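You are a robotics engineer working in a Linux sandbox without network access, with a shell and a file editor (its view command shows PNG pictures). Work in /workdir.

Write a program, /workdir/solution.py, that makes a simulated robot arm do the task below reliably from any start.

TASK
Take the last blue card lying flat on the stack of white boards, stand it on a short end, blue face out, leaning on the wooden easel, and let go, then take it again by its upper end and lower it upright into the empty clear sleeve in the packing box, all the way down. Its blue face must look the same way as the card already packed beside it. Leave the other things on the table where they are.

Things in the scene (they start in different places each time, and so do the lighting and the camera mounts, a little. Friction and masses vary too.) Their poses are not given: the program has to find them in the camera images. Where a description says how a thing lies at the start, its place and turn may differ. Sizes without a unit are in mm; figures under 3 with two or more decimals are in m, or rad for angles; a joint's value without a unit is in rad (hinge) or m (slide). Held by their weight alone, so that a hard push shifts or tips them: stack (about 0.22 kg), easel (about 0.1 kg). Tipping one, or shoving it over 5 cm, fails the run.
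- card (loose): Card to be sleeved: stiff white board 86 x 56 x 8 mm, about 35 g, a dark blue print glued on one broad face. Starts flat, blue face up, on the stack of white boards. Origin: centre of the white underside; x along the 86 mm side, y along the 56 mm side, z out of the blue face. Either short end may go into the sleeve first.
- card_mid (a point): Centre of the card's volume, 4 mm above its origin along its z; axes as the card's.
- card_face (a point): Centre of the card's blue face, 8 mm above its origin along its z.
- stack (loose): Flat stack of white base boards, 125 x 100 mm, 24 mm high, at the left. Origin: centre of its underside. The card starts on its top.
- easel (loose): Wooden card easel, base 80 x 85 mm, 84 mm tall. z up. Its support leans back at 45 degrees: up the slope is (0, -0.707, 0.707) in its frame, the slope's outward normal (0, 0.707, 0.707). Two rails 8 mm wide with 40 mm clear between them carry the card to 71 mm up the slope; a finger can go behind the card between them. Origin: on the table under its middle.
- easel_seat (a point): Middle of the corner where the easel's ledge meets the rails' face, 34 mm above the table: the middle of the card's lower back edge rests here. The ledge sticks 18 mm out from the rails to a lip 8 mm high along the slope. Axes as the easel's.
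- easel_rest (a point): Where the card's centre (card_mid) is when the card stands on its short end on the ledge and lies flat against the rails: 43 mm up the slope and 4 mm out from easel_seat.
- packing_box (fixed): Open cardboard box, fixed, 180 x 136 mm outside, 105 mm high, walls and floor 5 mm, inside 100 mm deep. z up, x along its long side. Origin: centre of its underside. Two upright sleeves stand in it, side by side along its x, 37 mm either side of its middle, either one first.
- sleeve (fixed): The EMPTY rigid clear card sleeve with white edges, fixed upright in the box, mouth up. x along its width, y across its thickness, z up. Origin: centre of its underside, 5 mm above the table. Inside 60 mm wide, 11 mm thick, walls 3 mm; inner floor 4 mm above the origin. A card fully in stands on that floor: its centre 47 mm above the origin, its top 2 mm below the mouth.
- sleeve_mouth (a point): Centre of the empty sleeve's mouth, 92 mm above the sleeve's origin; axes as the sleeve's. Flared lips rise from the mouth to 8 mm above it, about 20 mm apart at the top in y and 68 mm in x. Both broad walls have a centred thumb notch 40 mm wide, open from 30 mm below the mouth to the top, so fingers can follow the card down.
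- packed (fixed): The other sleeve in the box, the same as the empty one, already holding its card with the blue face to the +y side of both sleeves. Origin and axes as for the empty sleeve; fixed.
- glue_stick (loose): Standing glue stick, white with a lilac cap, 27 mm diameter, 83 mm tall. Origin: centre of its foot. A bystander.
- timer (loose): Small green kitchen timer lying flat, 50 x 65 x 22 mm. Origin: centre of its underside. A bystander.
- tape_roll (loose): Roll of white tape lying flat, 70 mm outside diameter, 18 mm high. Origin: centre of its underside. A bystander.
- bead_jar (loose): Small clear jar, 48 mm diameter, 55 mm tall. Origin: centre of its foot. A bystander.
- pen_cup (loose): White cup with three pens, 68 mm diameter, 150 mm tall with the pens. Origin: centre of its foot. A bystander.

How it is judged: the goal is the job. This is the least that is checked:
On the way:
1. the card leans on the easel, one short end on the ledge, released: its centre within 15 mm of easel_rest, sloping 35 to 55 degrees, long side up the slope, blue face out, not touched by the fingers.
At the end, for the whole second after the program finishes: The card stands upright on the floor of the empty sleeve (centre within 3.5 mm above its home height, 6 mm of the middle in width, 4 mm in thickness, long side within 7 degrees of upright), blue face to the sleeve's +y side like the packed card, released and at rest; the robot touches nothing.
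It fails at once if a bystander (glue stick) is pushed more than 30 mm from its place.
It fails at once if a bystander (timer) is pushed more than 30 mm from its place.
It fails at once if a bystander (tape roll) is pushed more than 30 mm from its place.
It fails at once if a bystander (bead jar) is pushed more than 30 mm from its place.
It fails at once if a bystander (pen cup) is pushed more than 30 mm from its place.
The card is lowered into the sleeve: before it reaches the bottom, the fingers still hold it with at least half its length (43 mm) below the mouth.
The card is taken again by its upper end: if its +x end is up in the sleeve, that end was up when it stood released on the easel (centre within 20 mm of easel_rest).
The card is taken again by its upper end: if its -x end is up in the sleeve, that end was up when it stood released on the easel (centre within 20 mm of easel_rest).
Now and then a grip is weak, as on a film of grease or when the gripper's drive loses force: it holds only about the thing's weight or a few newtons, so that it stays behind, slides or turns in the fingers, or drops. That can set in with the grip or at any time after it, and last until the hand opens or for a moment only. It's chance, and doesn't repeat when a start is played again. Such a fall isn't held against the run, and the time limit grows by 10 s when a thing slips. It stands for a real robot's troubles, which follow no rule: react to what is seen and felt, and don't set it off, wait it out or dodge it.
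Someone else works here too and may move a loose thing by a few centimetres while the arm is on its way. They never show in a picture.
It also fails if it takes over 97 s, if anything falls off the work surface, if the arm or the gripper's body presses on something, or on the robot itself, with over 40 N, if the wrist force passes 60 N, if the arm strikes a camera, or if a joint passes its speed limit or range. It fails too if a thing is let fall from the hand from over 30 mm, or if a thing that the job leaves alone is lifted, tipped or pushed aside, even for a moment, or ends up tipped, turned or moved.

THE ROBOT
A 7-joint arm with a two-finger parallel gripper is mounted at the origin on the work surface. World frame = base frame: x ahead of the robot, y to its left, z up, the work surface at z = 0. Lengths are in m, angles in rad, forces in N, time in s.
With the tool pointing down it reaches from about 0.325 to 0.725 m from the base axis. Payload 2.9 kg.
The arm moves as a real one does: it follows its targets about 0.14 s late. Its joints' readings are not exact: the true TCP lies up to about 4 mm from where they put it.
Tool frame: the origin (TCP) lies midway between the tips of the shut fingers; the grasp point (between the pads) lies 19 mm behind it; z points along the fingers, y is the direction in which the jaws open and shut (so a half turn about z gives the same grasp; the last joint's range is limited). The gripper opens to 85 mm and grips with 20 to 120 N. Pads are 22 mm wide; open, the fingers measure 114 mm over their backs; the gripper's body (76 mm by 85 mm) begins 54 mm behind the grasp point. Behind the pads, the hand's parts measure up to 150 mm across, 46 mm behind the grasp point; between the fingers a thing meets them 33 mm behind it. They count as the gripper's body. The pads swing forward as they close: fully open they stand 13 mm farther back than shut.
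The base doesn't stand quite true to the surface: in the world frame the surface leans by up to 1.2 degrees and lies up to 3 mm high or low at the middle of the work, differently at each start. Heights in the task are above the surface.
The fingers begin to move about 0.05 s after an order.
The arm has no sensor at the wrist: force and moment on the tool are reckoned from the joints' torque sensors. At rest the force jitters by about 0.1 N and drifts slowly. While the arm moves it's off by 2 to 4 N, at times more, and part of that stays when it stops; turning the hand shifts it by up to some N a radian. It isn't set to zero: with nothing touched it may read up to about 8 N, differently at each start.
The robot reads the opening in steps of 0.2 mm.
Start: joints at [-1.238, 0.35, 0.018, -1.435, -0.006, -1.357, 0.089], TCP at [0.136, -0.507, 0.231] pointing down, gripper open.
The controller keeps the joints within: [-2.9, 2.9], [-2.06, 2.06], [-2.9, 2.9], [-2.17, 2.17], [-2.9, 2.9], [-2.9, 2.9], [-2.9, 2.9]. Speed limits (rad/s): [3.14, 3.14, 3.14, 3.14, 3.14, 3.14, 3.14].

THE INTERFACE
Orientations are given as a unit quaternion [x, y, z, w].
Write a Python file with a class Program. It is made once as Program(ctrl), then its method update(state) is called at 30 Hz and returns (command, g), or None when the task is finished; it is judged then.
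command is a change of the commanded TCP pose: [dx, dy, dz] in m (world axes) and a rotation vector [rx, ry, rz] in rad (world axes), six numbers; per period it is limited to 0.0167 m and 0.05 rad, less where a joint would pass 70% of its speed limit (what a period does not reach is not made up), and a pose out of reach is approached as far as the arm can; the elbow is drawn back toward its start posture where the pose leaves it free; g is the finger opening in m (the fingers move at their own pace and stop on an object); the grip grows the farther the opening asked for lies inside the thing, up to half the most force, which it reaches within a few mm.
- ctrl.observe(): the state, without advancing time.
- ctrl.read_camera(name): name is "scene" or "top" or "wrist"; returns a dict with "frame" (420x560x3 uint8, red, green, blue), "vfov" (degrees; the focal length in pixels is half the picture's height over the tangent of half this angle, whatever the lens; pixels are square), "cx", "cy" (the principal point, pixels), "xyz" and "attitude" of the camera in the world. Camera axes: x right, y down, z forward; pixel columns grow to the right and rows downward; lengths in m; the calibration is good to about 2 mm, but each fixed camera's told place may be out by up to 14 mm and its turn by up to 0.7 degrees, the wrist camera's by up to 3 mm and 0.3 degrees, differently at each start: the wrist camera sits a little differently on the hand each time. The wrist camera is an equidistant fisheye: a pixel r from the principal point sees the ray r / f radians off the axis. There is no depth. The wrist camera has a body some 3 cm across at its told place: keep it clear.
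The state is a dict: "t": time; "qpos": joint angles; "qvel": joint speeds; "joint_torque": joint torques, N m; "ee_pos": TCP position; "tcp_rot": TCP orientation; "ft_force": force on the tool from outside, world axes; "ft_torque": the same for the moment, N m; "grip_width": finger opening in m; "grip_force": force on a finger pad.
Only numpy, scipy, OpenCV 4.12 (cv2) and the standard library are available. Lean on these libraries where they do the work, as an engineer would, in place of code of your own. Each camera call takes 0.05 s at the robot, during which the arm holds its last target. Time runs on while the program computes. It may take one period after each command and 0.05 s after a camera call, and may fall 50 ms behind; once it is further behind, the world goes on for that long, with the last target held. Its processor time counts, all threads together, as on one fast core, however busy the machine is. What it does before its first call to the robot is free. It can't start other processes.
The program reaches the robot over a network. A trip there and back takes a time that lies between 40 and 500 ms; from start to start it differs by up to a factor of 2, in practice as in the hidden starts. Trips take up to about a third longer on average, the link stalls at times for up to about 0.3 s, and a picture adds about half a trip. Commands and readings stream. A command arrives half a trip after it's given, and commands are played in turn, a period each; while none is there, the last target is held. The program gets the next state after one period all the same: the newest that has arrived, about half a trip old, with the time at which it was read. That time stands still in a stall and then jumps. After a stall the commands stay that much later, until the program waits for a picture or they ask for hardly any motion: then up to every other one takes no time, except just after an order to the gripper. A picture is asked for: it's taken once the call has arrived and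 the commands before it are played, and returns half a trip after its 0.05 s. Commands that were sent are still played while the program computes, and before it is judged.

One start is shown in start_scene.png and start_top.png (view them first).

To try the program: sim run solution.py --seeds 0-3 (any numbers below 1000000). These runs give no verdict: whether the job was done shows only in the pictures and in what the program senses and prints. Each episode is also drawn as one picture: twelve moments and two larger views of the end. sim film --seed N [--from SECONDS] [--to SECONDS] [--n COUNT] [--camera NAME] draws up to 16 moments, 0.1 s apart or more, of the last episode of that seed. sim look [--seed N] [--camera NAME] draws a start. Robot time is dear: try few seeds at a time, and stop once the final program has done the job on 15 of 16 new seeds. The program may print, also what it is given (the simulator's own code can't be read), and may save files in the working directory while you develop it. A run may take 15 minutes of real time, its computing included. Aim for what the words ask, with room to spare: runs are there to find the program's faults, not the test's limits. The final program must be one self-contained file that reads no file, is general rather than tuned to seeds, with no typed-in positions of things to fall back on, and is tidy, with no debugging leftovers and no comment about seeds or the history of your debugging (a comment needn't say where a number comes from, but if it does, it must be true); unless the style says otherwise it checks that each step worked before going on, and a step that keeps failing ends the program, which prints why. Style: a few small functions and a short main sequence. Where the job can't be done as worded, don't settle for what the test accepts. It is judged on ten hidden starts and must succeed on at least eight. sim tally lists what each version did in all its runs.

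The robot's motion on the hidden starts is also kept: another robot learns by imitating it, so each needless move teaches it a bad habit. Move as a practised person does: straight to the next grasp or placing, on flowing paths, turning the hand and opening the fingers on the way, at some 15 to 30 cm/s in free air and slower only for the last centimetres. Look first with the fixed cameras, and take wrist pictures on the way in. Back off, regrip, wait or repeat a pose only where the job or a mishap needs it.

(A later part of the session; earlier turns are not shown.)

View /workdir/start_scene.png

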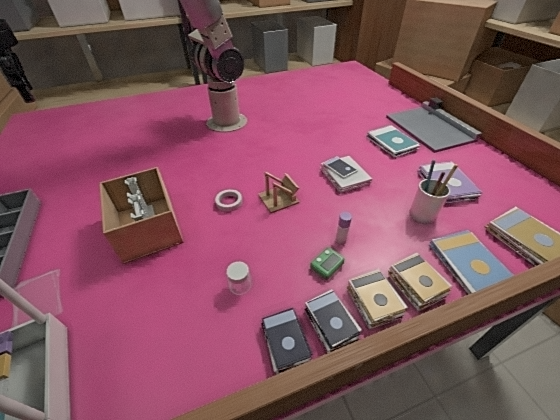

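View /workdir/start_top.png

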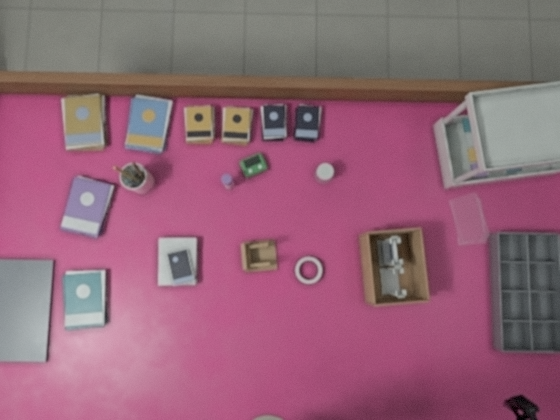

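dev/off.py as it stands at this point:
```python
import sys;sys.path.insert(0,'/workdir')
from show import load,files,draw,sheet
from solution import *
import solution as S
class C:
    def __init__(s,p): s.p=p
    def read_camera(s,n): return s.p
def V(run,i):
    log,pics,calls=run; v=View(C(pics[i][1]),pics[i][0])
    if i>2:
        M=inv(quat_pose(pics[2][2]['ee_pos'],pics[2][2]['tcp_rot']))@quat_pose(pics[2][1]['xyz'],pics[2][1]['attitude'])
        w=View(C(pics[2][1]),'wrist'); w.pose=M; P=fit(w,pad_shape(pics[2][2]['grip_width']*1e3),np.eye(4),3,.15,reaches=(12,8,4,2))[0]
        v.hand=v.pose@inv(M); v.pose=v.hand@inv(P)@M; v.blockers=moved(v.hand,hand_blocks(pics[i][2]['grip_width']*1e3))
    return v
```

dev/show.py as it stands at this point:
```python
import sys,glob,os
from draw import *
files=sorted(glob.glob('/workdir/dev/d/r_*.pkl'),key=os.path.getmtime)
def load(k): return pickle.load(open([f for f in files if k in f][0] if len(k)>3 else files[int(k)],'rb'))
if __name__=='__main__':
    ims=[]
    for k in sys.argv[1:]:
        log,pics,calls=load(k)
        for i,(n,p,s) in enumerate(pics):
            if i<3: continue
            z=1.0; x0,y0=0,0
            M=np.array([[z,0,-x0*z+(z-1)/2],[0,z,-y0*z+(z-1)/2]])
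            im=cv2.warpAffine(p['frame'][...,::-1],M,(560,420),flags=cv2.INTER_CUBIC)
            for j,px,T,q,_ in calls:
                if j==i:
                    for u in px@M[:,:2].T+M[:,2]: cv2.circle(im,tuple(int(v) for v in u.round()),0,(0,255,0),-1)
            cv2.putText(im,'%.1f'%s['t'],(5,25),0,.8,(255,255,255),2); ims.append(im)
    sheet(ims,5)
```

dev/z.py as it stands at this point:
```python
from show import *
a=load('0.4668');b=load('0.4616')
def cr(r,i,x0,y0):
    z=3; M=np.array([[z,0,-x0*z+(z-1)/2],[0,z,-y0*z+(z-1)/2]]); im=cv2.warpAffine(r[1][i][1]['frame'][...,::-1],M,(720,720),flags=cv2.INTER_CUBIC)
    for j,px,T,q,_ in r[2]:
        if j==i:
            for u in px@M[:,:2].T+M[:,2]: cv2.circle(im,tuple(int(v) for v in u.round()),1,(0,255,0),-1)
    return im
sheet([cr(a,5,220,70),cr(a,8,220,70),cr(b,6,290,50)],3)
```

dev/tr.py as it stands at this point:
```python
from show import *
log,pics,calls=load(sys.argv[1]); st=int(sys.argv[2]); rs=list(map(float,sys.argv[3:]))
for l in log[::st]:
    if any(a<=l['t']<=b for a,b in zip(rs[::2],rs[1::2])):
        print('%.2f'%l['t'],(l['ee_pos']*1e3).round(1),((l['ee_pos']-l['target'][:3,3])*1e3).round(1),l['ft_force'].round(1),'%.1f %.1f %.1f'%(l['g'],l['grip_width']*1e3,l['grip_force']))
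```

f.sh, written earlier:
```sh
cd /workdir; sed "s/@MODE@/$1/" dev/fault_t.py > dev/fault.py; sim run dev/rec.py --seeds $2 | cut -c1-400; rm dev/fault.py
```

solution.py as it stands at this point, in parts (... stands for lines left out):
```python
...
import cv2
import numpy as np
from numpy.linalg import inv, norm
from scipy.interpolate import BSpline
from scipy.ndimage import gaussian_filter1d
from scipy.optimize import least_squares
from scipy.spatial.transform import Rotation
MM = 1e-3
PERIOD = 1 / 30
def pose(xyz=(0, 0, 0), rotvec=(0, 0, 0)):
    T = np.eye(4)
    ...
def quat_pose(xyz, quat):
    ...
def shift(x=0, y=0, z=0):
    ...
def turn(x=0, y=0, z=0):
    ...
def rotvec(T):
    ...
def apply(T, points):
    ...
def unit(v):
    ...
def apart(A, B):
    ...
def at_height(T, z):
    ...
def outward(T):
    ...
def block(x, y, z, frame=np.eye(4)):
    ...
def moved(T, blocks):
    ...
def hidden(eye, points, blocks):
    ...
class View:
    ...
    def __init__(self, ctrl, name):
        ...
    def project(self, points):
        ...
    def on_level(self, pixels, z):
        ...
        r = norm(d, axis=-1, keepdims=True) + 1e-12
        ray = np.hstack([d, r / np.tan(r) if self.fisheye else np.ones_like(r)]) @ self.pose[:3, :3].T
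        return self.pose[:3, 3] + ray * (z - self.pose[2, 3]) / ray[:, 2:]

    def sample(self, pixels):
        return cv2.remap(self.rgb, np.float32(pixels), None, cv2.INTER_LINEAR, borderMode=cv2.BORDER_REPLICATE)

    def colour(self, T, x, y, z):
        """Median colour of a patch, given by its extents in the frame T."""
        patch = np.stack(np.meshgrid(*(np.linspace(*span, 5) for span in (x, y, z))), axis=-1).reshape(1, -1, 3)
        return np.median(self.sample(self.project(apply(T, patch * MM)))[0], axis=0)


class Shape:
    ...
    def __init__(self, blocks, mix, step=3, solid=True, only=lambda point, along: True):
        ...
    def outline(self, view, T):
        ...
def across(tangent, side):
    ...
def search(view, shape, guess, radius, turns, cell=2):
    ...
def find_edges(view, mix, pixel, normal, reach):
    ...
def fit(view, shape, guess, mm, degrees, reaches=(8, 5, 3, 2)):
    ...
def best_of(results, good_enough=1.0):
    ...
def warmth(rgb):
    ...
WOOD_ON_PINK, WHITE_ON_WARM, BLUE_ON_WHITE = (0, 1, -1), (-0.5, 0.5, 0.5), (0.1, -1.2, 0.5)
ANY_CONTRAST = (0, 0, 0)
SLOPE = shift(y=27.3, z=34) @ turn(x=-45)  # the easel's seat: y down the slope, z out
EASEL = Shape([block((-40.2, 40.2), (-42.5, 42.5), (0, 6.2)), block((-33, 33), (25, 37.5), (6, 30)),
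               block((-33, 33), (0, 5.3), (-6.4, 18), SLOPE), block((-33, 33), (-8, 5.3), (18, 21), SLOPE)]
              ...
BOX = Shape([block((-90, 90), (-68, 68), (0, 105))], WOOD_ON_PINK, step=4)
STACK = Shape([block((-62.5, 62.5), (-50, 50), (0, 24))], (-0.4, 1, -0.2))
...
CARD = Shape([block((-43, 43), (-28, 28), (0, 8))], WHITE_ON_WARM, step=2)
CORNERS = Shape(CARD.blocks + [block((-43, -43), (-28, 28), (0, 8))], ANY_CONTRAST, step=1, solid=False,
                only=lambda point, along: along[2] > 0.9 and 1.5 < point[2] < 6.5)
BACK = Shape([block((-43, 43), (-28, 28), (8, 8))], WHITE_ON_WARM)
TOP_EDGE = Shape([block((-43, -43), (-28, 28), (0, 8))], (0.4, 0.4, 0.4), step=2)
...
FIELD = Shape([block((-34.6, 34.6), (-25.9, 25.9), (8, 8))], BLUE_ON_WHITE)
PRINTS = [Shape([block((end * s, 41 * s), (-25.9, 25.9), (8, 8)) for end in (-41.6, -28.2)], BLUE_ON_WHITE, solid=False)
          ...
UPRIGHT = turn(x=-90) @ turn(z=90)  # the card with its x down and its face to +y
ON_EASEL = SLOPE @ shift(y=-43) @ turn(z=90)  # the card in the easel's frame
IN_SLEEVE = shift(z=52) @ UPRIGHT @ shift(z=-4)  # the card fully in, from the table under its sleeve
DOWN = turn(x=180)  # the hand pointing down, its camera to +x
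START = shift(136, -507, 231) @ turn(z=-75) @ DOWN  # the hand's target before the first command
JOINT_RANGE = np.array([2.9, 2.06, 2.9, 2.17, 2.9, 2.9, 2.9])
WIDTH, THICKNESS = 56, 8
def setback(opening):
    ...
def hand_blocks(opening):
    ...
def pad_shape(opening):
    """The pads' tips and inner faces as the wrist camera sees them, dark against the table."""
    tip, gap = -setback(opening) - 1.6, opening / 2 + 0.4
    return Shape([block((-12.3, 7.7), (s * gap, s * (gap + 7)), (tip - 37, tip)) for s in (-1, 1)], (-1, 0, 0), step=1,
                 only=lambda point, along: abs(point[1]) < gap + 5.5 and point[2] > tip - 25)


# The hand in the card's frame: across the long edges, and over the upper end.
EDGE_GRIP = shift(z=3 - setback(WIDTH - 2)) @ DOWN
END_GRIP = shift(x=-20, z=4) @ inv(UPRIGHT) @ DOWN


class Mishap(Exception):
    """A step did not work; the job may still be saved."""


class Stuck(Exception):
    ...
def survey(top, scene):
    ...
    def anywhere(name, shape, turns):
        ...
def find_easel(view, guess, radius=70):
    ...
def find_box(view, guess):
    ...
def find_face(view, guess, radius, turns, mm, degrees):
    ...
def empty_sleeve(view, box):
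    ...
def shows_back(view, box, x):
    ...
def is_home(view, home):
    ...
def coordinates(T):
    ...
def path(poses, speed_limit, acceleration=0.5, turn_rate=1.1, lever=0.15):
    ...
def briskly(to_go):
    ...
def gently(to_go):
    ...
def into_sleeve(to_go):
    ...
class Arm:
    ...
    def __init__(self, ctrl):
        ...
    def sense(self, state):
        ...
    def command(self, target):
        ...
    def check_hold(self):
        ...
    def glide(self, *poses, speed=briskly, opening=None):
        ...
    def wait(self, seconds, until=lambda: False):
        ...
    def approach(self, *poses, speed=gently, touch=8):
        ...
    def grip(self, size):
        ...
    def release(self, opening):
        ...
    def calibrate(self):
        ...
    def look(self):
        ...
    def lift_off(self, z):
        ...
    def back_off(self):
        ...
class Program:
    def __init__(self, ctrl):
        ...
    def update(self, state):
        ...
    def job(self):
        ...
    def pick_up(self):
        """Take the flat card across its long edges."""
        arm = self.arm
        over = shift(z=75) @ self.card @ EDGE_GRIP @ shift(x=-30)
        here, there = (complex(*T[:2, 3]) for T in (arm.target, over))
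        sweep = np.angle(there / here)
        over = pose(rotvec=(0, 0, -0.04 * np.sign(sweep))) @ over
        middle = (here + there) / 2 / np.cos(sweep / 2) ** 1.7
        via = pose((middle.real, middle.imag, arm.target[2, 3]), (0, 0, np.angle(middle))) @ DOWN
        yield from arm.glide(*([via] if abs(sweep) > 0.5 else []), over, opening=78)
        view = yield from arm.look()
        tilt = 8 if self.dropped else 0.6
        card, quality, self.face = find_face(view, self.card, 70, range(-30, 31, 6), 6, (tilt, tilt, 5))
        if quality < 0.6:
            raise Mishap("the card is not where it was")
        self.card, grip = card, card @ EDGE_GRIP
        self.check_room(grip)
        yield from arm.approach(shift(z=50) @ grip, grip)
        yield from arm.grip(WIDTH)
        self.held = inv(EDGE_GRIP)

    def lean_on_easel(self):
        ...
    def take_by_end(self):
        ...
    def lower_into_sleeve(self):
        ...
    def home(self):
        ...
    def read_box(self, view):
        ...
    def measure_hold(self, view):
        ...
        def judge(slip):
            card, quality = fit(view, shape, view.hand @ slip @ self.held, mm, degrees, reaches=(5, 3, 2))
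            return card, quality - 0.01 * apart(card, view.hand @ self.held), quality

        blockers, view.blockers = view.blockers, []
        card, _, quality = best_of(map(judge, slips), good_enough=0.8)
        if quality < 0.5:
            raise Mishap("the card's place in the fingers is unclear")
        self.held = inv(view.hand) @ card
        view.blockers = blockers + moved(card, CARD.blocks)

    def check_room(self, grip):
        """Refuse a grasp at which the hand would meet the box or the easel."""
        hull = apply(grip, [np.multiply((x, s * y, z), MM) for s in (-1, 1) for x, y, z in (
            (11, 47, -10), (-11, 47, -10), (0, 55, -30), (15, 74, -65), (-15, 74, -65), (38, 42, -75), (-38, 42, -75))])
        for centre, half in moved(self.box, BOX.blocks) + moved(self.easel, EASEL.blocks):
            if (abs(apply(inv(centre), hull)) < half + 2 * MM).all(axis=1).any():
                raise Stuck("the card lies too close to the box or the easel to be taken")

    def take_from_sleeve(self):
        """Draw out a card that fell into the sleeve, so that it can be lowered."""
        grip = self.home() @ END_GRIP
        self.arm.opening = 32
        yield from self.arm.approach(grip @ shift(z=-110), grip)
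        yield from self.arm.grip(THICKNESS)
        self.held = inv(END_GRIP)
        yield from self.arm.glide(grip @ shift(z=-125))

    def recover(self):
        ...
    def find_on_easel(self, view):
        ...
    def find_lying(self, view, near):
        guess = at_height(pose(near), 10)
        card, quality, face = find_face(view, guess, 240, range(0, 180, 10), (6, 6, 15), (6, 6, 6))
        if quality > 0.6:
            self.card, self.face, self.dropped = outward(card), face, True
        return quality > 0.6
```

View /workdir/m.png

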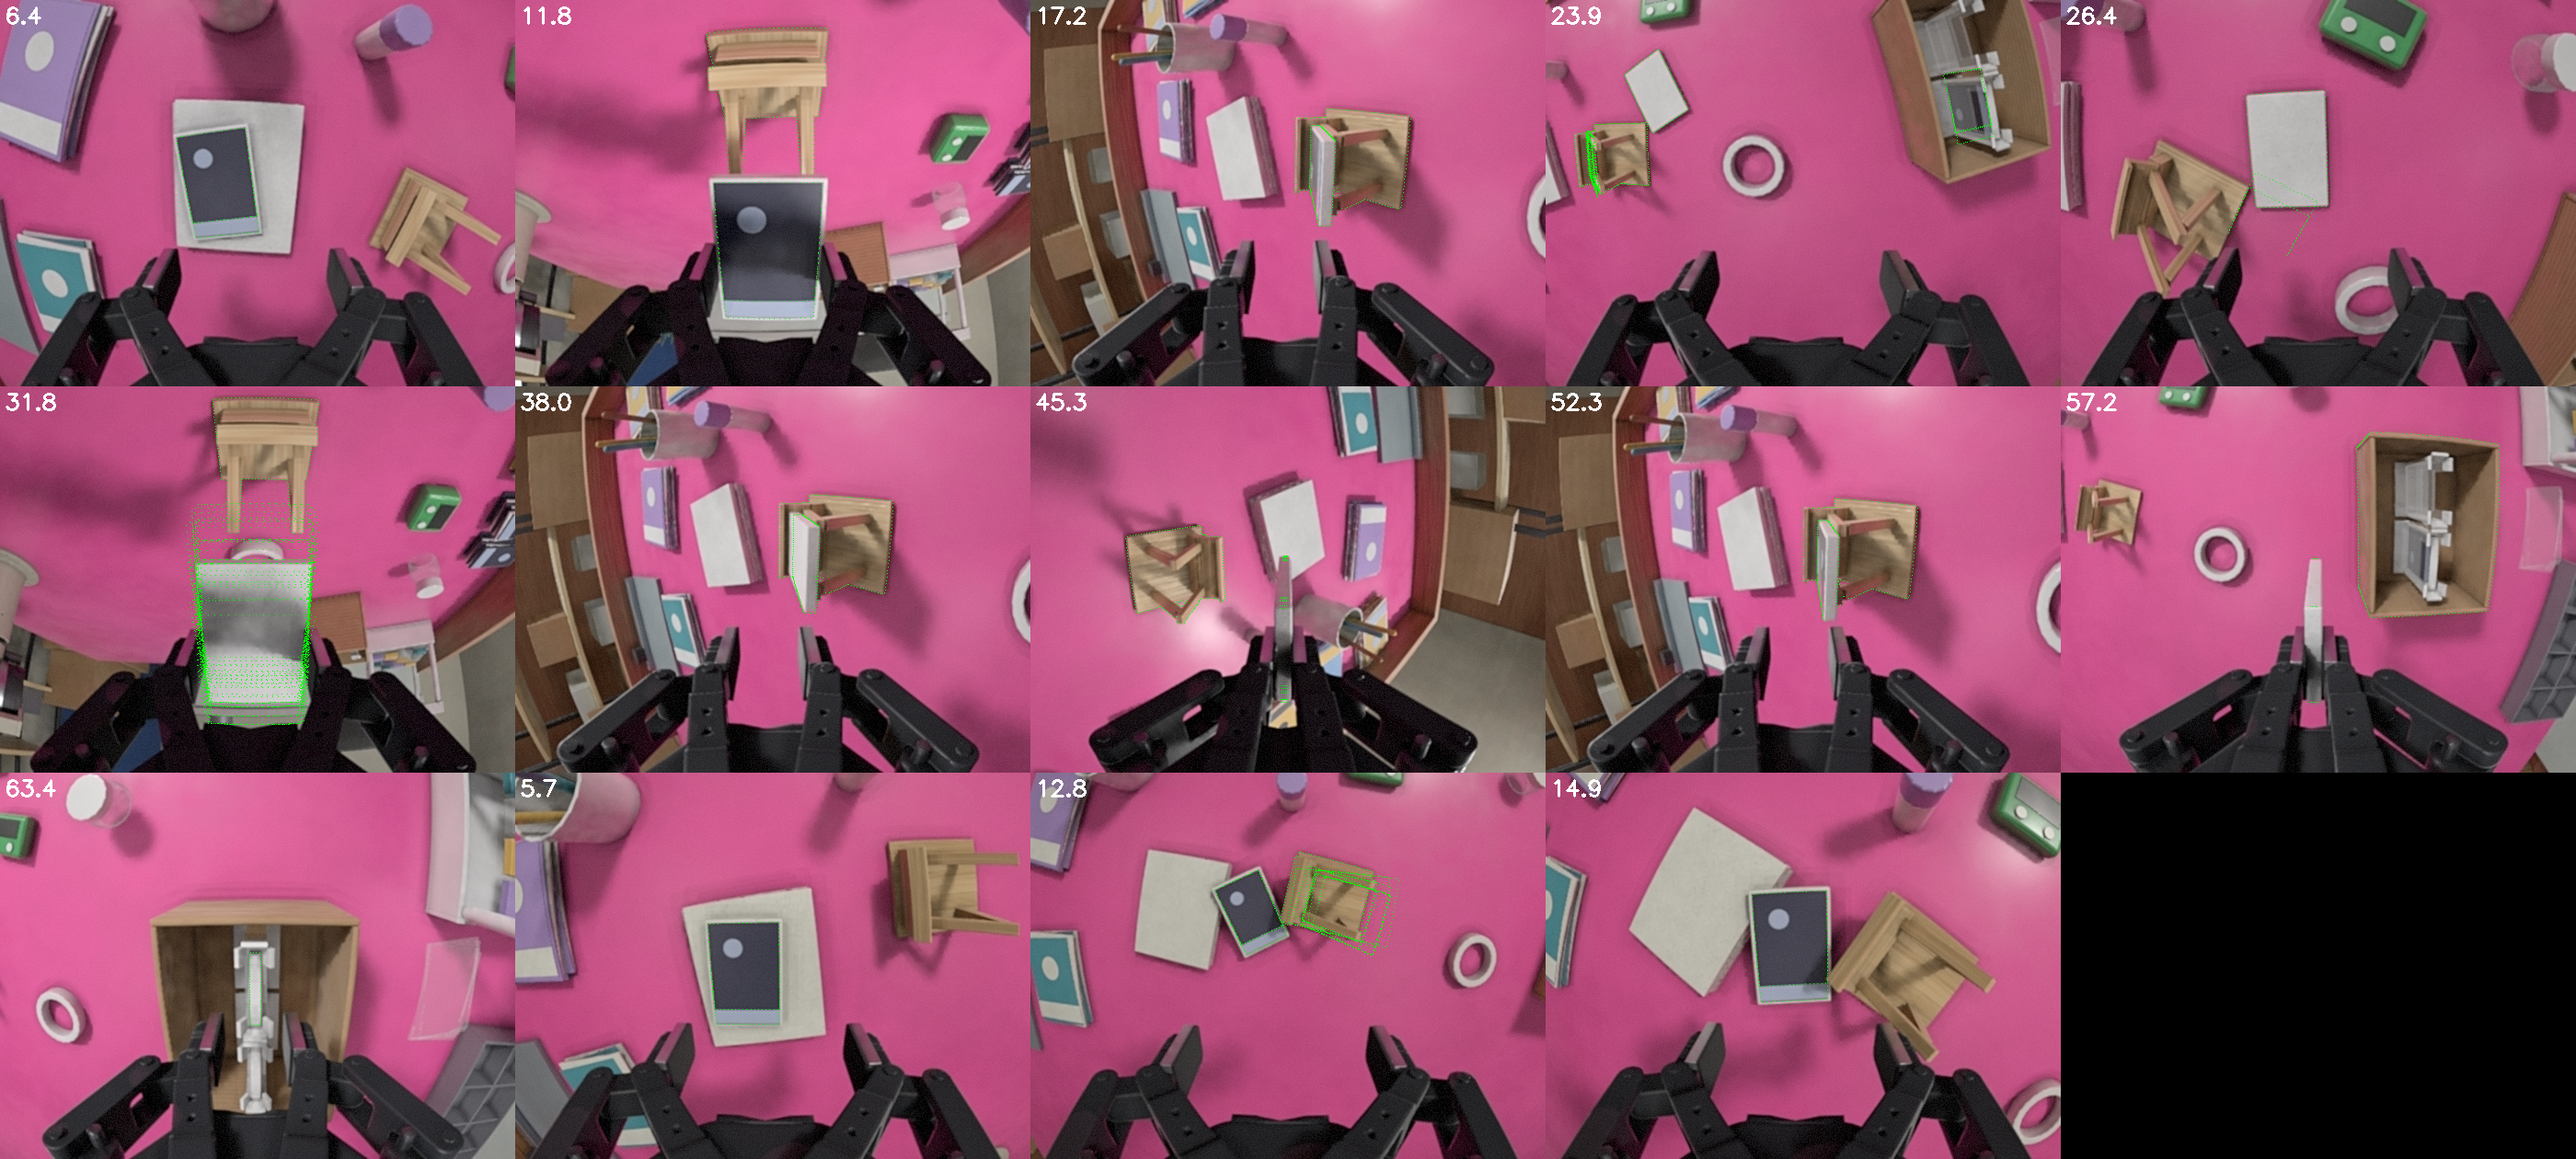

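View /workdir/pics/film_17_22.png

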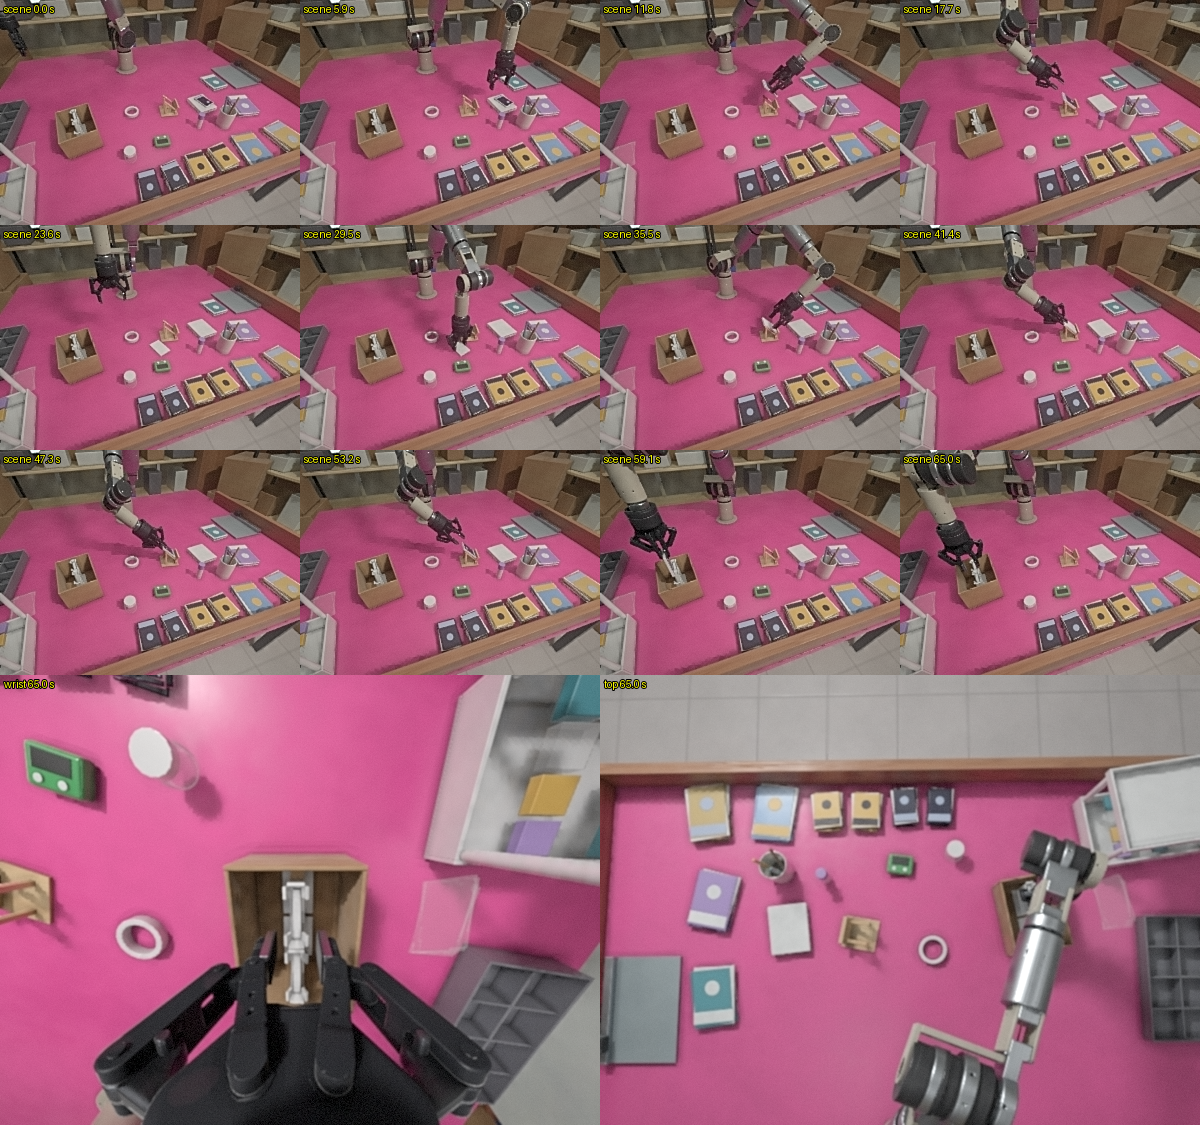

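```bash
cd /workdir; python3 - <<'E'
s=open('solution.py').read()
def rep(a,b):
    global s
    assert s.count(a)==1,(a,s.count(a)); s=s.replace(a,b)
def between(a,b,new):
    global s
    i=s.index(a); j=s.index(b,i); s=s[:i]+new+s[j:]
between("# The hand in the card's frame","END_GRIP =",'''# The hand in the card's frame: across the long edges, leaning back a little to keep the camera high,
# and over the upper end.
EDGE_GRIP = shift(z=3.4 - setback(WIDTH - 2)) @ DOWN @ turn(y=6)
''')
rep("over = shift(z=75) @ self.card @ EDGE_GRIP @ shift(x=-30)","over = self.card @ shift(x=-35, z=75) @ EDGE_GRIP")
rep('''        self.card, grip = card, card @ EDGE_GRIP
        self.check_room(grip)
''','''        grip = self.free_grip(view, card) if self.dropped else card @ EDGE_GRIP
''')
rep("self.held = inv(EDGE_GRIP)","self.held = inv(grip) @ card")
between("    def check_room","    def take_from_sleeve",'''    def free_grip(self, view, card):
        """A grip along a fallen card's edges that clears the box and the easel, on bare table if there is some."""
        hull = np.array([(x, s * y, z) for s in (-1, 1) for x, y, z in (
            (11, 47, -10), (-11, 47, -10), (0, 55, -30), (15, 74, -65), (-15, 74, -65), (38, 42, -75), (-38, 42, -75))])
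        obstacles = moved(self.box, BOX.blocks) + moved(self.easel, EASEL.blocks)

        def has_room(x):
            points = apply(card @ shift(x=x) @ EDGE_GRIP, hull * MM)
            return not any((abs(apply(inv(centre), points)) < half + 2 * MM).all(axis=1).any() for centre, half in obstacles)

        def bare_spots(x):
            spots = (view.colour(card, (x + dx - 2, x + dx + 2), (36 * s, 47 * s), (0, 0)) for dx in (-9, 9) for s in (-1, 1))
            return sum(red > 1.4 * green and blue > green for red, green, blue in spots)

        places = list(filter(has_room, (0, 9, -9, 18, -18)))
        if not places:
            raise Stuck("the card lies too close to the box or the easel to be taken")
        return card @ shift(x=max(places, key=bare_spots)) @ EDGE_GRIP

''')
rep('''            return card, quality - 0.01 * apart(card, view.hand @ self.held), quality
''','''            change = max(apart(card @ end, view.hand @ self.held @ end) for end in (shift(x=43), shift(x=-43)))
            return card, quality - 0.015 * change, quality
''')
rep('''        guess = at_height(pose(near), 10)
''','''        view.paint_out(BOX.outline(view, self.box)[1])  # the packed card looks the same
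        guess = at_height(pose(near), 10)
''')
rep('''    def colour(self, T''','''    def paint_out(self, pixels):
        """Cover the pixels' hull with the table's colour."""
        if len(pixels) > 2:
            table = np.median(self.rgb[::8, ::8], axis=(0, 1))
            cv2.fillConvexPoly(self.rgb, cv2.convexHull(np.int32(pixels)), table.tolist())

    def colour(self, T''')
open('solution.py','w').write(s)
E
cd dev; python3 - <<'E'
from off import *
np.set_printoptions(precision=1,suppress=True)
print((EDGE_GRIP@shift(81,0,-143))[:3,3]*1e3)
for k in range(len(files)):
    log,pics,calls=load(str(k)); M=inv(quat_pose(pics[2][2]['ee_pos'],pics[2][2]['tcp_rot']))@quat_pose(pics[2][1]['xyz'],pics[2][1]['attitude']); print(M[:3,3]*1e3,end=' ')
E
cd ..; sh dev/f.sh "('drop','lower_into_sleeve',0.0,0.6)" 24; sh dev/f.sh "('drop','lean_on_easel',0.45,0.3)" 25;  sh dev/f.sh "('drop','lower_into_sleeve',4.6,0.4)" 26
```

```text
[ 65.6   0.  150.1]
[  81.     3.7 -143.1] [  81.     3.6 -143.1] [  81.     3.6 -143.1] [  81.     3.7 -143.1] [  81.     3.6 -143.1] [  81.     3.7 -143.1] [  81.     3.6 -143.1] [  81.     3.6 -143.1] [  81.     3.6 -143.1] [  81.     3.6 -143.1] [  81.     3.6 -143.1] [  81.     3.7 -143.1] [  81.     3.6 -143.1] [  81.     3.7 -143.1] [  81.     3.7 -143.1] seed 24: ran (57.71 s, 1.19 s of it while the program computed)
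  peaks (forces smoothed over 0.04 s; joint_speed as a share of its limit): {'wrist_N': 26.63, 'joint_speed': 0.34}; upsets: ['easel was moved 35 mm at 4.2 s']
  printed:
    0.0 pick_ pads q0.99 at [ 2.7 -1.4  1.8] d[ 2.7 -1.4  1.8] r[ 0.1 -0.  -0.1]
    5.4 pick_ FIELD q1.00 at [426.9 210.2  24. ] d[0.8 0.3 0. ] r[ 0.  -0.1  0.9] | warm -0.052 | warm 0.019 | PRINT q1.00 at [420.6 211.4  24.1] d[-0.  -0.   0.1] r[ 0.1  0.  -0. ]
    10.9 lean_ PRINT q1.00 at [551.3  57.1 135.8] d[0.9 0.1 1.4] r[ 0.4 -0.5  0.1] | EASEL q0.97 at [528.7  26.6   4.6] d[0.6 0.7 4.6] r[ 0.5 -0.  -0.3]
    16.9 take_ EASEL q0.97 at [526.4  30.6   0.1] d[-1.   3.9 -4.6] r[ 0.2 -0.4  0.5] | CARD q0.88 at [526.6  26.2  64.7] d[-0.5 -1.3 -0.1] r[ 0.3 -0.6 -0.8]
    21.1 ** Mishap: the card slipped from the fingers.
    22.2 take_ EASEL q0.78 at [525.3  27.9   1.4] d[ 3.  -0.3  1.3] r[ 0.   0.  -0.4] | PRINT q0.69 at [524.2  26.4  60.6] d[ 5.2  0.6 -2. ] r[-1.2 -0.8 -0.4] | PRINT q0.92 at [524.1  25.2  62.5] d[11.1  0.5 -1.5] r[-1.4  0.3  0.2]
    24.5 take_ EASEL q0.96 at [526.4  31.1  -0.6] d[ 0.8  1.4 -2. ] r[-0.  -0.2  0.2] | CARD q0.63 at [518.3  30.3  61.3] d[-0.   6.8  1.3] r[-0.3 -0.7  0. ]
    29.1 lower BOX q1.00 at [ 605.5 -311.8   -5. ] d[-0.6 -1.7 -5. ] r[ 1.3 -0.1  0.9] | warm 0.027 | warm 0.191 | (10 fits)
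    33.8 ** Mishap: something is in the hand's way.
    38.9 lean_ CORNERS q0.69 at [528.1  30.2 168.9] d[ 0.7 -1.5 -0. ] r[ 0.  0. -0.] | CORNERS q0.62 at [527.6  31.  168.2] d[-1.2 -0.9  0. ] r[ 0.  -0.  -0.3] | EASEL q0.97 at [523.8  29.3  -0.4] d[-0.6  0.1  0.2] r[ 0.1  0.2 -1.5] | (8 fits)
    43.5 take_ EASEL q0.91 at [523.8  31.4  -1. ] d[-0.   0.  -0.6] r[-0.1 -0.2 -0.2] | CARD q0.75 at [524.6  27.2  63.3] d[ 0.1 -2.1 -0.1] r[-0.3 -0.7  0.6]
    48.7 lower CORNERS q1.00 at [ 560.5 -200.8  212.4] d[-0.7 -2.2  0. ] r[ 0.   0.  -0.1] | BOX q1.00 at [ 605.2 -311.4   -5.1] d[-0.2  0.3 -0.1] r[ 0.  0. -0.] | warm 0.041 | warm 0.183
    55.7 ** The card is in the sleeve.
    55.7 lower TOP_EDGE q0.84 at [ 642.2 -313.3   46.9] d[0.  0.1 0.9] r[-0.2  0.  -0. ]
    key 0.4468_0.0117 cpu [0.23, 0.06, 0.07, 0.08, 0.07, 0.08, 0.09, 0.06, 0.04] dF {'pick_': 5, 'lean_': 5, 'take_': 5, 'lower': 27, 'recov': 6} mingrip 0.0
seed 24 drawn, picture: /workdir/pics/film_19_24.png
1 run
seed 25: ran (36.83 s, 1.06 s of it while the program computed)
  peaks (forces smoothed over 0.04 s; joint_speed as a share of its limit): {'wrist_N': 9.62, 'joint_speed': 0.29}
  printed:
    0.0 pick_ pads q0.99 at [-0.8 -1.   0.2] d[-0.8 -1.   0.2] r[ 0.1  0.  -0.1]
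    5.2 pick_ FIELD q1.00 at [494.3 214.7  21.9] d[ 0.2  0.7 -2.1] r[-0.1  0.1  1.9] | warm -0.055 | warm 0.030 | PRINT q1.00 at [487.9 214.8  22. ] d[-0.  -0.   0.2] r[-0.2  0.3  0. ]
    9.6 ** Mishap: the card slipped from the fingers.
    11.0 pick_ EASEL q0.99 at [459.   14.9   3.2] d[-0.7  1.1  3.2] r[-0.2  1.2 -0.9] | FIELD q1.00 at [489.7 210.6  18.5] d[ 0.6 -0.7  8.5] r[-1.3  1.2  1.4] | warm -0.053 | warm 0.027 | PRINT q0.89 at [483.4 210.4  18.8] d[ 0.  -0.1  0.2] r[-0.4 -0.2 -0. ] | (14 fits)
    13.2 pick_ FIELD q1.00 at [490.7 210.6  22.5] d[1.3 0.1 3.7] r[ 1.4 -0.2  0. ] | warm -0.054 | warm 0.029 | PRINT q1.00 at [484.3 210.4  22.8] d[-0.  -0.1  0.2] r[-0.5  0.1  0. ]
    18.6 lean_ PRINT q0.99 at [460.7  14.8 179.5] d[0.8 0.1 1.3] r[0.1 0.3 0. ] | EASEL q0.94 at [459.3  14.2   5.5] d[-1.2  1.7  2.3] r[ 0.3  0.4 -0.4]
    24.3 take_ EASEL q0.98 at [457.3  18.    3.3] d[ 0.6  1.8 -2.2] r[ 0.  -0.6  0.2] | CARD q0.35 at [456.5  13.8  67.2] d[ 0.   3.1 -0.7] r[-0.1  0.5 -0.1] | warm 0.029
    28.6 lower CORNERS q1.00 at [ 506.7 -119.7  215.2] d[-1.1 -0.7  0. ] r[ 0. -0.  0.] | BOX q1.00 at [ 552.  -242.1    0.8] d[-2.   0.   0.8] r[ 0.4  1.3 -1.3] | warm 0.034 | warm 0.189
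    34.9 ** The card is in the sleeve.
    34.9 lower TOP_EDGE q1.00 at [ 589.1 -244.3   52. ] d[-0.   1.3  1. ] r[ 0.3  0.  -0. ]
    key 0.4680_-0.0010 cpu [0.24, 0.04, 0.35, 0.04, 0.06, 0.07, 0.04] dF {'pick_': 5, 'lean_': 26, 'recov': 4, 'take_': 4, 'lower': 5} mingrip 0.0
seed 25 drawn, picture: /workdir/pics/film_20_25.png
1 run
seed 26: stopped at 24.20 s: the force at the wrist passed 60 N (24.2 s, 0.48 s of it while the program computed)
  peaks (forces smoothed over 0.04 s; joint_speed as a share of its limit): {'wrist_N': 60.08, 'joint_speed': 0.33}
  printed:
    0.0 pick_ pads q1.00 at [-1.7  0.3 -0.2] d[-1.7  0.3 -0.2] r[-0. -0.  0.]
    5.3 pick_ FIELD q1.00 at [494.1 253.4  17.6] d[ 0.2  1.4 -6.4] r[-0.1  0.1 -0.5] | warm -0.043 | warm 0.020 | PRINT q1.00 at [487.7 253.1  17.7] d[-0. -0.  0.] r[-0.1  0.2  0. ]
    10.4 lean_ PRINT q1.00 at [492.   10.6 137.6] d[-0.   0.1  1.4] r[-0.1  0.3 -0. ] | EASEL q1.00 at [505.5   2.6   1.5] d[-0.6  0.5  1.5] r[-0.5  0.5  0.5]
    15.8 take_ EASEL q0.96 at [502.8   8.5  -2.4] d[-0.9  1.8 -3.9] r[-0.1 -0.3  0.4] | CARD q0.57 at [501.7   5.6  61.2] d[ 0.3  1.  -1. ] r[-0.2  0.2  0.1]
    20.1 lower CORNERS q1.00 at [ 545.7 -108.6  215.8] d[-0.9 -0.6  0. ] r[ 0.  0. -0.] | BOX q1.00 at [ 577.8 -247.1   -2.4] d[-2.  -1.4 -2.4] r[-0.2  0.7  1. ] | warm 0.226 | warm 0.029
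seed 26 drawn, picture: /workdir/pics/film_21_26.png
1 run
```

```bash
cd /workdir/dev; cat > z.py <<'E'
from show import *
a=load('0.4468');b=load('0.4680')
def cr(r,i,x0,y0,dots=True):
    z=2.7; M=np.array([[z,0,-x0*z+(z-1)/2],[0,z,-y0*z+(z-1)/2]]); im=cv2.warpAffine(r[1][i][1]['frame'][...,::-1],M,(650,650),flags=cv2.INTER_CUBIC)
    for j,px,T,q,_ in r[2]:
        if j==i and dots:
            for u in px@M[:,:2].T+M[:,2]: cv2.circle(im,tuple(int(v) for v in u.round()),1,(0,255,0),-1)
    return im
sheet([cr(a,5,220,70),cr(a,6,150,70,0),cr(a,7,220,70),cr(a,8,160,150,0),cr(a,len(a[1])-2,160,150),cr(b,7,220,70)],3)
for j,px,T,q,vp in a[2]:
    if j==8: print(q,T[:3,3])
E
python3 z.py; python3 tr.py 0.4468 3 26.4 27.8 31.8 34 | cut -c1-120
```

View /workdir/m.png

```text
0.5 [ 0.5558 -0.1753  0.2121]
0.5 [ 0.5543 -0.1754  0.2103]
0.5 [ 0.5529 -0.1754  0.2085]
0.25 [ 0.5557 -0.1753  0.2044]
0.25 [ 0.5547 -0.1753  0.2014]
0.5 [ 0.5538 -0.1753  0.1989]
0.5 [ 0.553  -0.1753  0.1967]
1.0 [ 0.6055 -0.3118 -0.005 ]
26.45 [516.6  11.3  85.7] [ 0.3 -7.9  7.3] [ 0.5 -2.3 -0.3] 32.0 32.0 0.0
26.54 [516.5  13.7  83.1] [ 0.2 -5.5  4.7] [ 0.4 -1.8  0.4] 32.0 32.0 0.0
26.62 [516.5  15.8  81.4] [ 0.2 -3.3  3. ] [ 0.8 -1.7 -0.1] 32.0 32.0 0.0
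26.74 [516.5  18.2  79.4] [ 0.1 -1.   1. ] [ 1.7 -2.7  0.3] 32.0 32.0 0.0
26.85 [516.5  19.4  79. ] [0.1 0.2 0.6] [ 1.2 -2.7  0.2] 4.0 32.0 0.0
26.88 [516.5  19.8  79. ] [0.1 0.6 0.6] [ 1.2 -2.8  0.7] 4.0 32.0 0.0
27.05 [516.6  20.6  78.9] [0.2 1.5 0.5] [ 1.5 -2.4 -0.1] 4.0 32.0 0.0
27.15 [516.7  20.5  79. ] [0.3 1.3 0.6] [ 1.3 -2.5 -0.5] 4.0 32.0 0.0
27.24 [516.8  20.3  79. ] [0.4 1.1 0.6] [ 1.5 -2.2 -0.4] 4.0 22.4 0.0
27.32 [516.6  19.9  78.7] [0.2 0.7 0.3] [ 1.4 -2.  -0.6] 4.0 11.1 0.1
27.44 [516.4  19.5  78.6] [ 0.   0.6 -1. ] [ 0.8 -1.5  0.1] 4.0 6.8 58.6
27.52 [516.3  19.4  78.4] [ 0.1  1.4 -6.4] [ 1.1 -1.8 -0.4] 4.0 6.8 58.6
27.65 [516.3  19.4  78.4] [  0.3   3.7 -16.5] [ 1.1 -1.9  0.7] 4.0 6.8 58.6
27.74 [516.3  19.4  78.4] [  0.3   7.9 -31.2] [ 1.  -1.9  1.4] 4.0 6.8 58.7
31.88 [ 640.7 -314.3  195.9] [ 0.8 -1.  26. ] [ 1.4 -2.   1.3] 4.0 6.8 58.5
31.94 [ 640.9 -313.7  191.4] [ 0.9 -0.5 24.6] [ 1.1 -0.7  2.3] 4.0 6.8 58.5
32.10 [ 640.4 -313.6  182.4] [ 0.4 -0.5 18.6] [ 0.6 -0.5  2.1] 4.0 6.8 58.5
32.17 [ 640.2 -313.6  178.8] [ 0.2 -0.5 18. ] [1.5 0.  2.3] 4.0 6.8 58.5
32.30 [ 640.  -313.5  173.6] [ 0.  -0.5 15.8] [ 0.8 -0.8  0.6] 4.0 6.8 58.5
32.38 [ 639.9 -313.5  170.5] [-0.1 -0.5 16.4] [-0.4 -1.4  1.3] 4.0 6.8 58.5
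32.50 [ 639.8 -313.4  166.7] [-0.1 -0.6 17.8] [-0.2 -2.4  1.2] 4.0 6.8 58.5
32.57 [ 639.8 -313.3  164.9] [-0.1 -0.7 23.6] [ 0.1 -2.9  1.2] 4.0 6.8 58.5
32.70 [ 639.8 -313.3  161.1] [-0.2 -0.9 31.3] [-0.  -2.6  1.4] 4.0 6.8 58.5
32.80 [ 639.5 -313.2  158. ] [-0.5 -1.2 42.7] [-0.9 -2.6  2.8] 4.0 6.8 58.5
32.88 [ 638.8 -313.6  155.3] [-1.2 -1.9 52.5] [-4.2 -2.3  4.2] 4.0 6.8 58.9
32.98 [ 637.7 -314.2  152. ] [-2.3 -2.5 55.5] [-7.4  1.6 15.7] 4.0 6.8 60.6
33.10 [ 637.7 -313.4  145. ] [-2.2 -1.7 46.7] [-6.6  1.2  7.3] 4.0 6.8 59.3
33.13 [ 637.4 -313.   138.2] [-2.3 -1.  33.6] [-3.5 -0.5 -2.5] 4.0 6.8 58.5
33.27 [ 637.1 -312.6  120.6] [-2.2 -0.1  4.7] [-6.2  1.6  6. ] 4.0 6.8 59.3
33.39 [ 637.  -312.2  105. ] [ -1.6   1.  -25.6] [-4.6  1.9  5.6] 4.0 6.8 59.3
33.50 [ 637.1 -312.    98.9] [ -1.1   1.7 -43.7] [-3.8  3.1  6.1] 4.0 6.8 59.2
33.58 [ 637.1 -312.    98.8] [ -0.8   2.  -50.7] [-3.9  2.9  5.1] 4.0 6.8 59.0
33.70 [ 636.7 -312.    99.7] [ -1.1   2.2 -52.2] [ 0.5 -0.1  1.7] 4.0 6.8 58.7
33.77 [ 636.  -312.2  104.6] [ -1.8   2.  -47.5] [0.5 0.2 0.2] 4.0 6.8 58.6
33.90 [ 637.  -312.6  124.5] [ -0.8   1.6 -29.5] [1.2 0.  0.2] 4.0 6.8 58.6
33.98 [ 637.  -312.9  135.9] [ -0.7   1.3 -24.4] [-1.4 -1.8 -0.9] 4.0 6.8 58.5
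```

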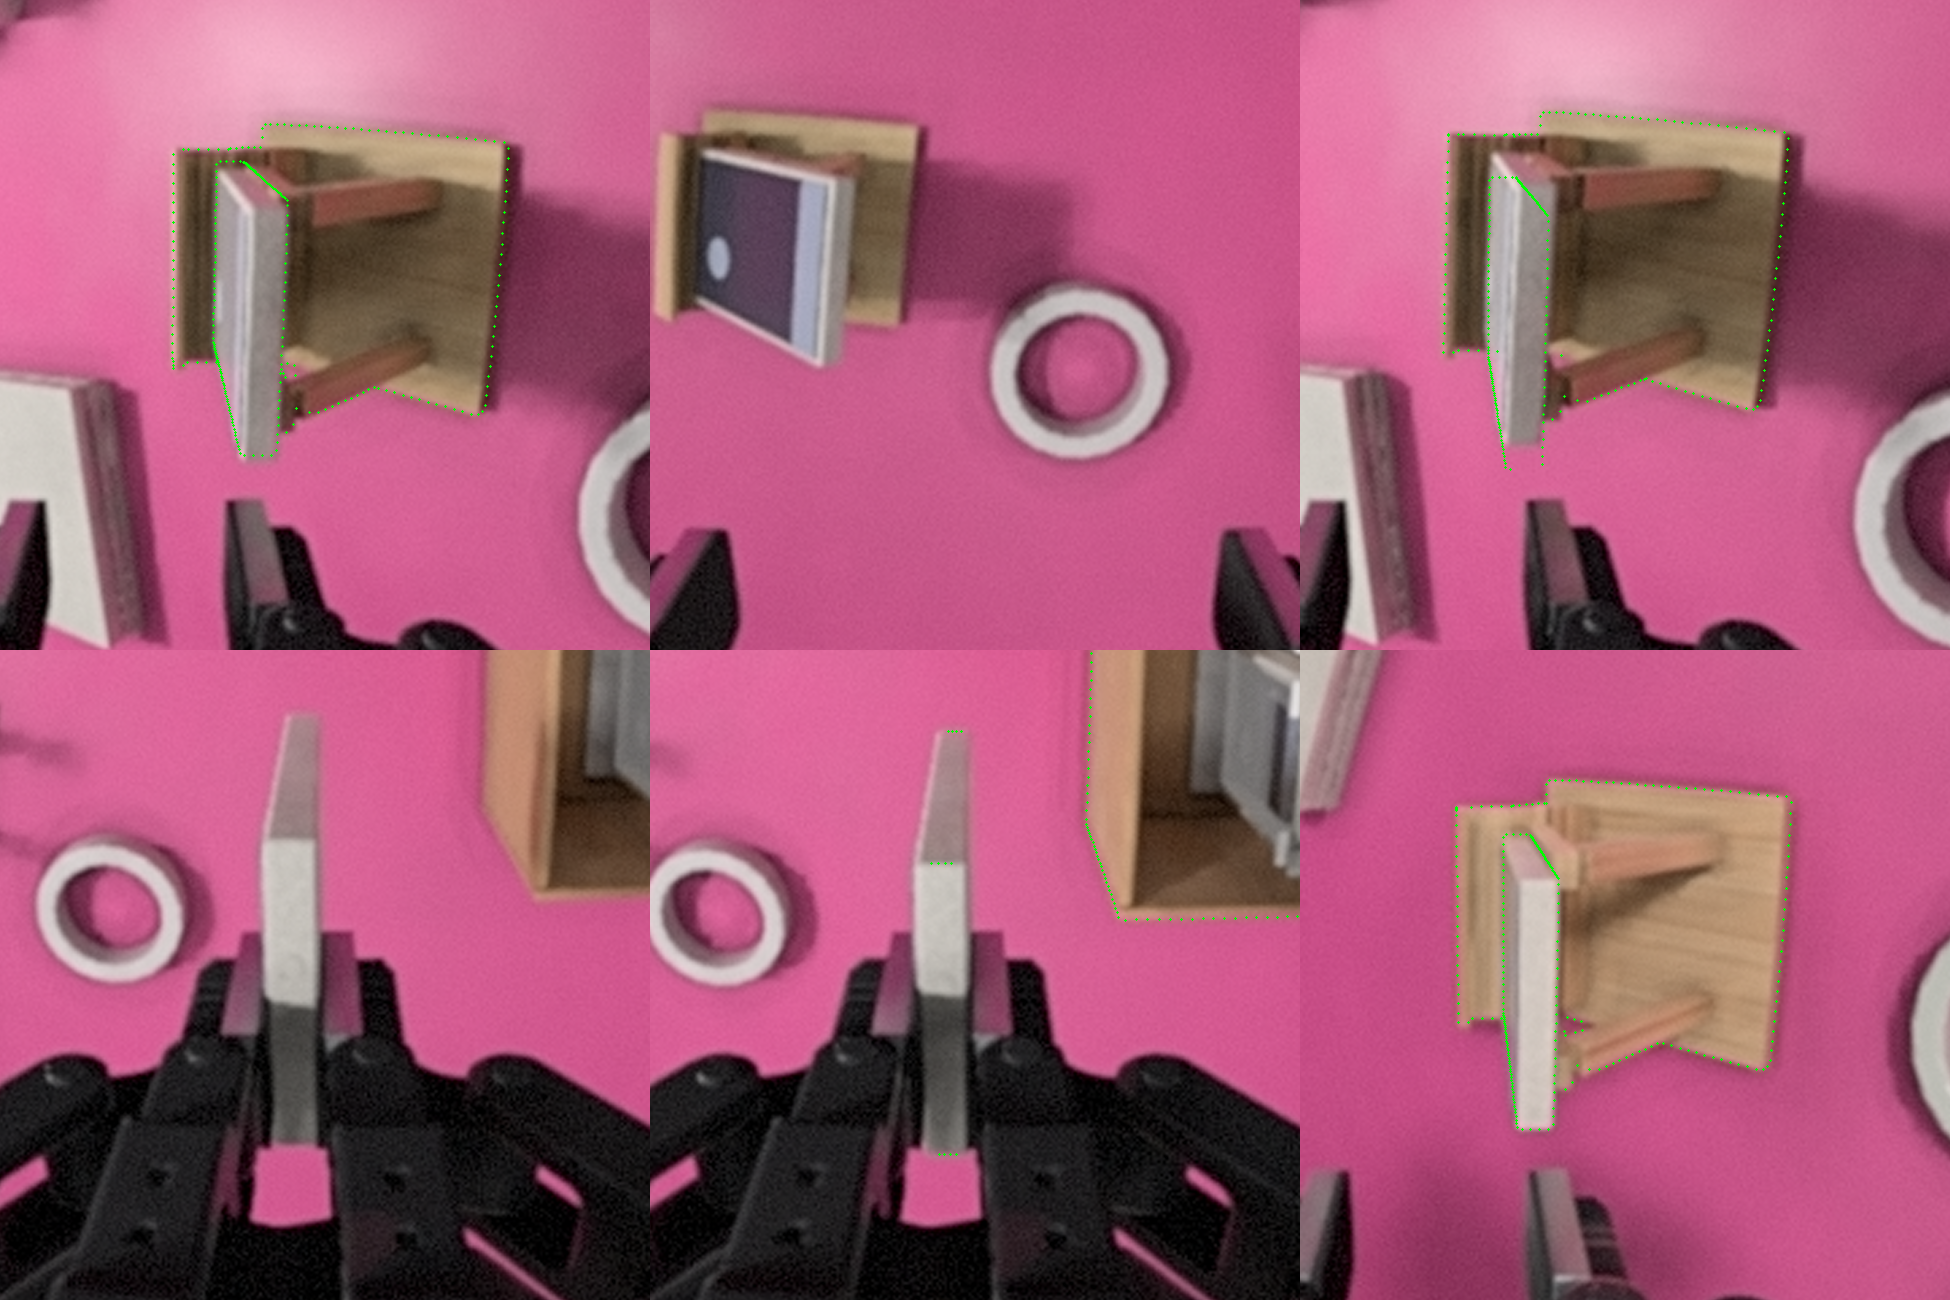

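```bash
cd /workdir/dev; cat > t5.py <<'E'
from off import *
np.set_printoptions(precision=1,suppress=True,linewidth=250)
for k in range(len(files)):
    run=load(str(k)); log,pics,calls=run
    for i in range(5,len(pics)):
        L=[l for l in log if l['npic']==i]
        if not L or L[-1].get('step','take_by_end' if i==5 else '')!='take_by_end' or abs(pics[i][2]['grip_width']-.032)>.003: continue
        v=V(run,i); bl=v.blockers; e=[c for c in calls if c[0]==i][0][2]; v.blockers=bl+moved(e@ON_EASEL,CARD.blocks); e=find_easel(v,e); v.blockers=[]
        out=[]
        for y in (0,3,-3,6,-6):
            T,q=fit(v,CORNERS,e@ON_EASEL@shift(y=y),(1,3,.1),(.1,.1,.4),reaches=(5,3,2)); out+=['%.2f'%q,(inv(e@ON_EASEL)@T)[:2,3]*1e3]
        print(files[k][-18:-4],i,*out)
E
python3 t5.py
```

```text
_0.4593_0.0101 5 1.00 [0.5 0.8] 1.00 [0.6 0.8] 0.69 [ 0.4 -5.9] 0.12 [0.1 3.1] 0.69 [ 0.3 -5.8]
0.4455_-0.0013 5 0.50 [-0.   1.5] 0.50 [0.  1.6] 0.88 [-0.1 -4. ] 0.31 [-0.1  5.4] 0.81 [-0.2 -4.1]
0.4575_-0.0004 5 0.75 [-0.  0.] 0.62 [ 0.1 -0.1] 0.69 [-0.2 -4.1] 0.56 [0.  6.4] 0.69 [-0.4 -4.3]
_0.4527_0.0041 5 0.50 [0.  0.3] 0.50 [0.1 0.3] 0.44 [-0.  -5.2] 0.31 [0.1 5.2] 0.44 [-0.  -5.4]
_0.4624_0.0223 5 0.50 [ 0.2 -0.1] 0.25 [0.1 0.6] 0.75 [-0.3 -2.9] 0.25 [0.1 6.3] 0.56 [ 0.2 -6.6]
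0.4513_-0.0049 5 0.44 [0. 0.] 0.50 [0.1 0.1] 0.88 [ 0.1 -3.6] 0.31 [-0.1  7.7] 0.75 [-0.  -3.8]
0.4933_-0.0007 6 0.38 [-0.   0.6] 0.25 [0. 1.] 0.81 [ 0.1 -5.2] 0.25 [0.1 6.8] 0.81 [ 0.  -5.3]
0.4512_-0.0096 5 0.25 [-0.   1.7] 0.25 [0.1 1.9] 0.81 [ 0.3 -5.6] 0.25 [0.1 3.1] 0.75 [ 0.2 -5.6]
_0.4718_0.0019 5 0.62 [-0.2  0.5] 0.62 [-0.1  0.6] 0.56 [-0. -4.] 0.31 [0.  4.9] 0.56 [-0.2 -4.1]
0.4460_-0.0157 5 0.69 [0.3 0.3] 0.88 [-0.1  1.1] 0.31 [ 0. -5.] 1.00 [-0.1  1.2] 0.31 [-0.  -5.2]
0.4668_-0.0095 5 0.75 [0.1 1.4] 0.75 [0.2 1.5] 0.75 [0.  1.4] 0.50 [-0.1  9.5] 0.62 [ 0.  -5.4]
0.4668_-0.0095 8 0.25 [-0.   0.6] 0.31 [-0.  3.] 1.00 [ 0.  -5.5] 0.31 [0.  3.3] 1.00 [-0.1 -5.6]
_0.4616_0.0386 5 0.94 [0.1 0.4] 0.94 [0.3 0.4] 0.94 [0.  0.3] 0.62 [-0.4 10.1] 0.75 [-0.1 -4. ]
_0.4975_0.0346 5 1.00 [0.3 0.6] 1.00 [0.3 0.7] 1.00 [0.2 0.6] 0.12 [-0.   6.5] 0.25 [ 0.  -7.5]
0.4529_-0.0023 5 1.00 [0.1 1.2] 1.00 [0.3 1.4] 0.75 [-0.  -3.9] 1.00 [0.4 1.4] 0.69 [-0.  -4.1]
0.4529_-0.0023 9 0.69 [0.3 2.1] 0.88 [0.4 2.2] 0.88 [0.2 2. ] 0.94 [0.5 2.3] 0.06 [ 0.  -6.8]
0.4529_-0.0023 11 1.00 [0.  5.1] 1.00 [0.  5.1] 0.31 [ 0.  -4.5] 1.00 [0.1 5.1] 0.44 [ 0.  -4.8]
_0.4468_0.0117 5 1.00 [-0.   0.7] 1.00 [0.1 0.8] 0.19 [-0.  -3.8] 0.56 [-0.3  9.9] 0.31 [ 0.  -5.3]
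_0.4468_0.0117 7 1.00 [0.  0.3] 1.00 [0.1 0.4] 0.50 [ 0.  -5.6] 0.88 [0.4 0.6] 0.50 [ 0.  -5.6]
_0.4468_0.0117 10 0.88 [-0.1 -5. ] 0.19 [0.  0.7] 0.94 [-0.1 -5.1] 0.50 [-0.3 10.9] 1.00 [-0.3 -5.3]
0.4680_-0.0010 7 1.00 [0.2 3.3] 1.00 [0.2 3.3] 0.38 [ 0.  -5.4] 1.00 [0.3 3.4] 0.38 [-0.  -5.6]
_0.4771_0.0278 5 0.94 [0.1 0.9] 0.94 [0.2 1. ] 0.38 [ 0.  -4.7] 0.25 [-0.   7.1] 0.31 [-0.  -5.2]
```

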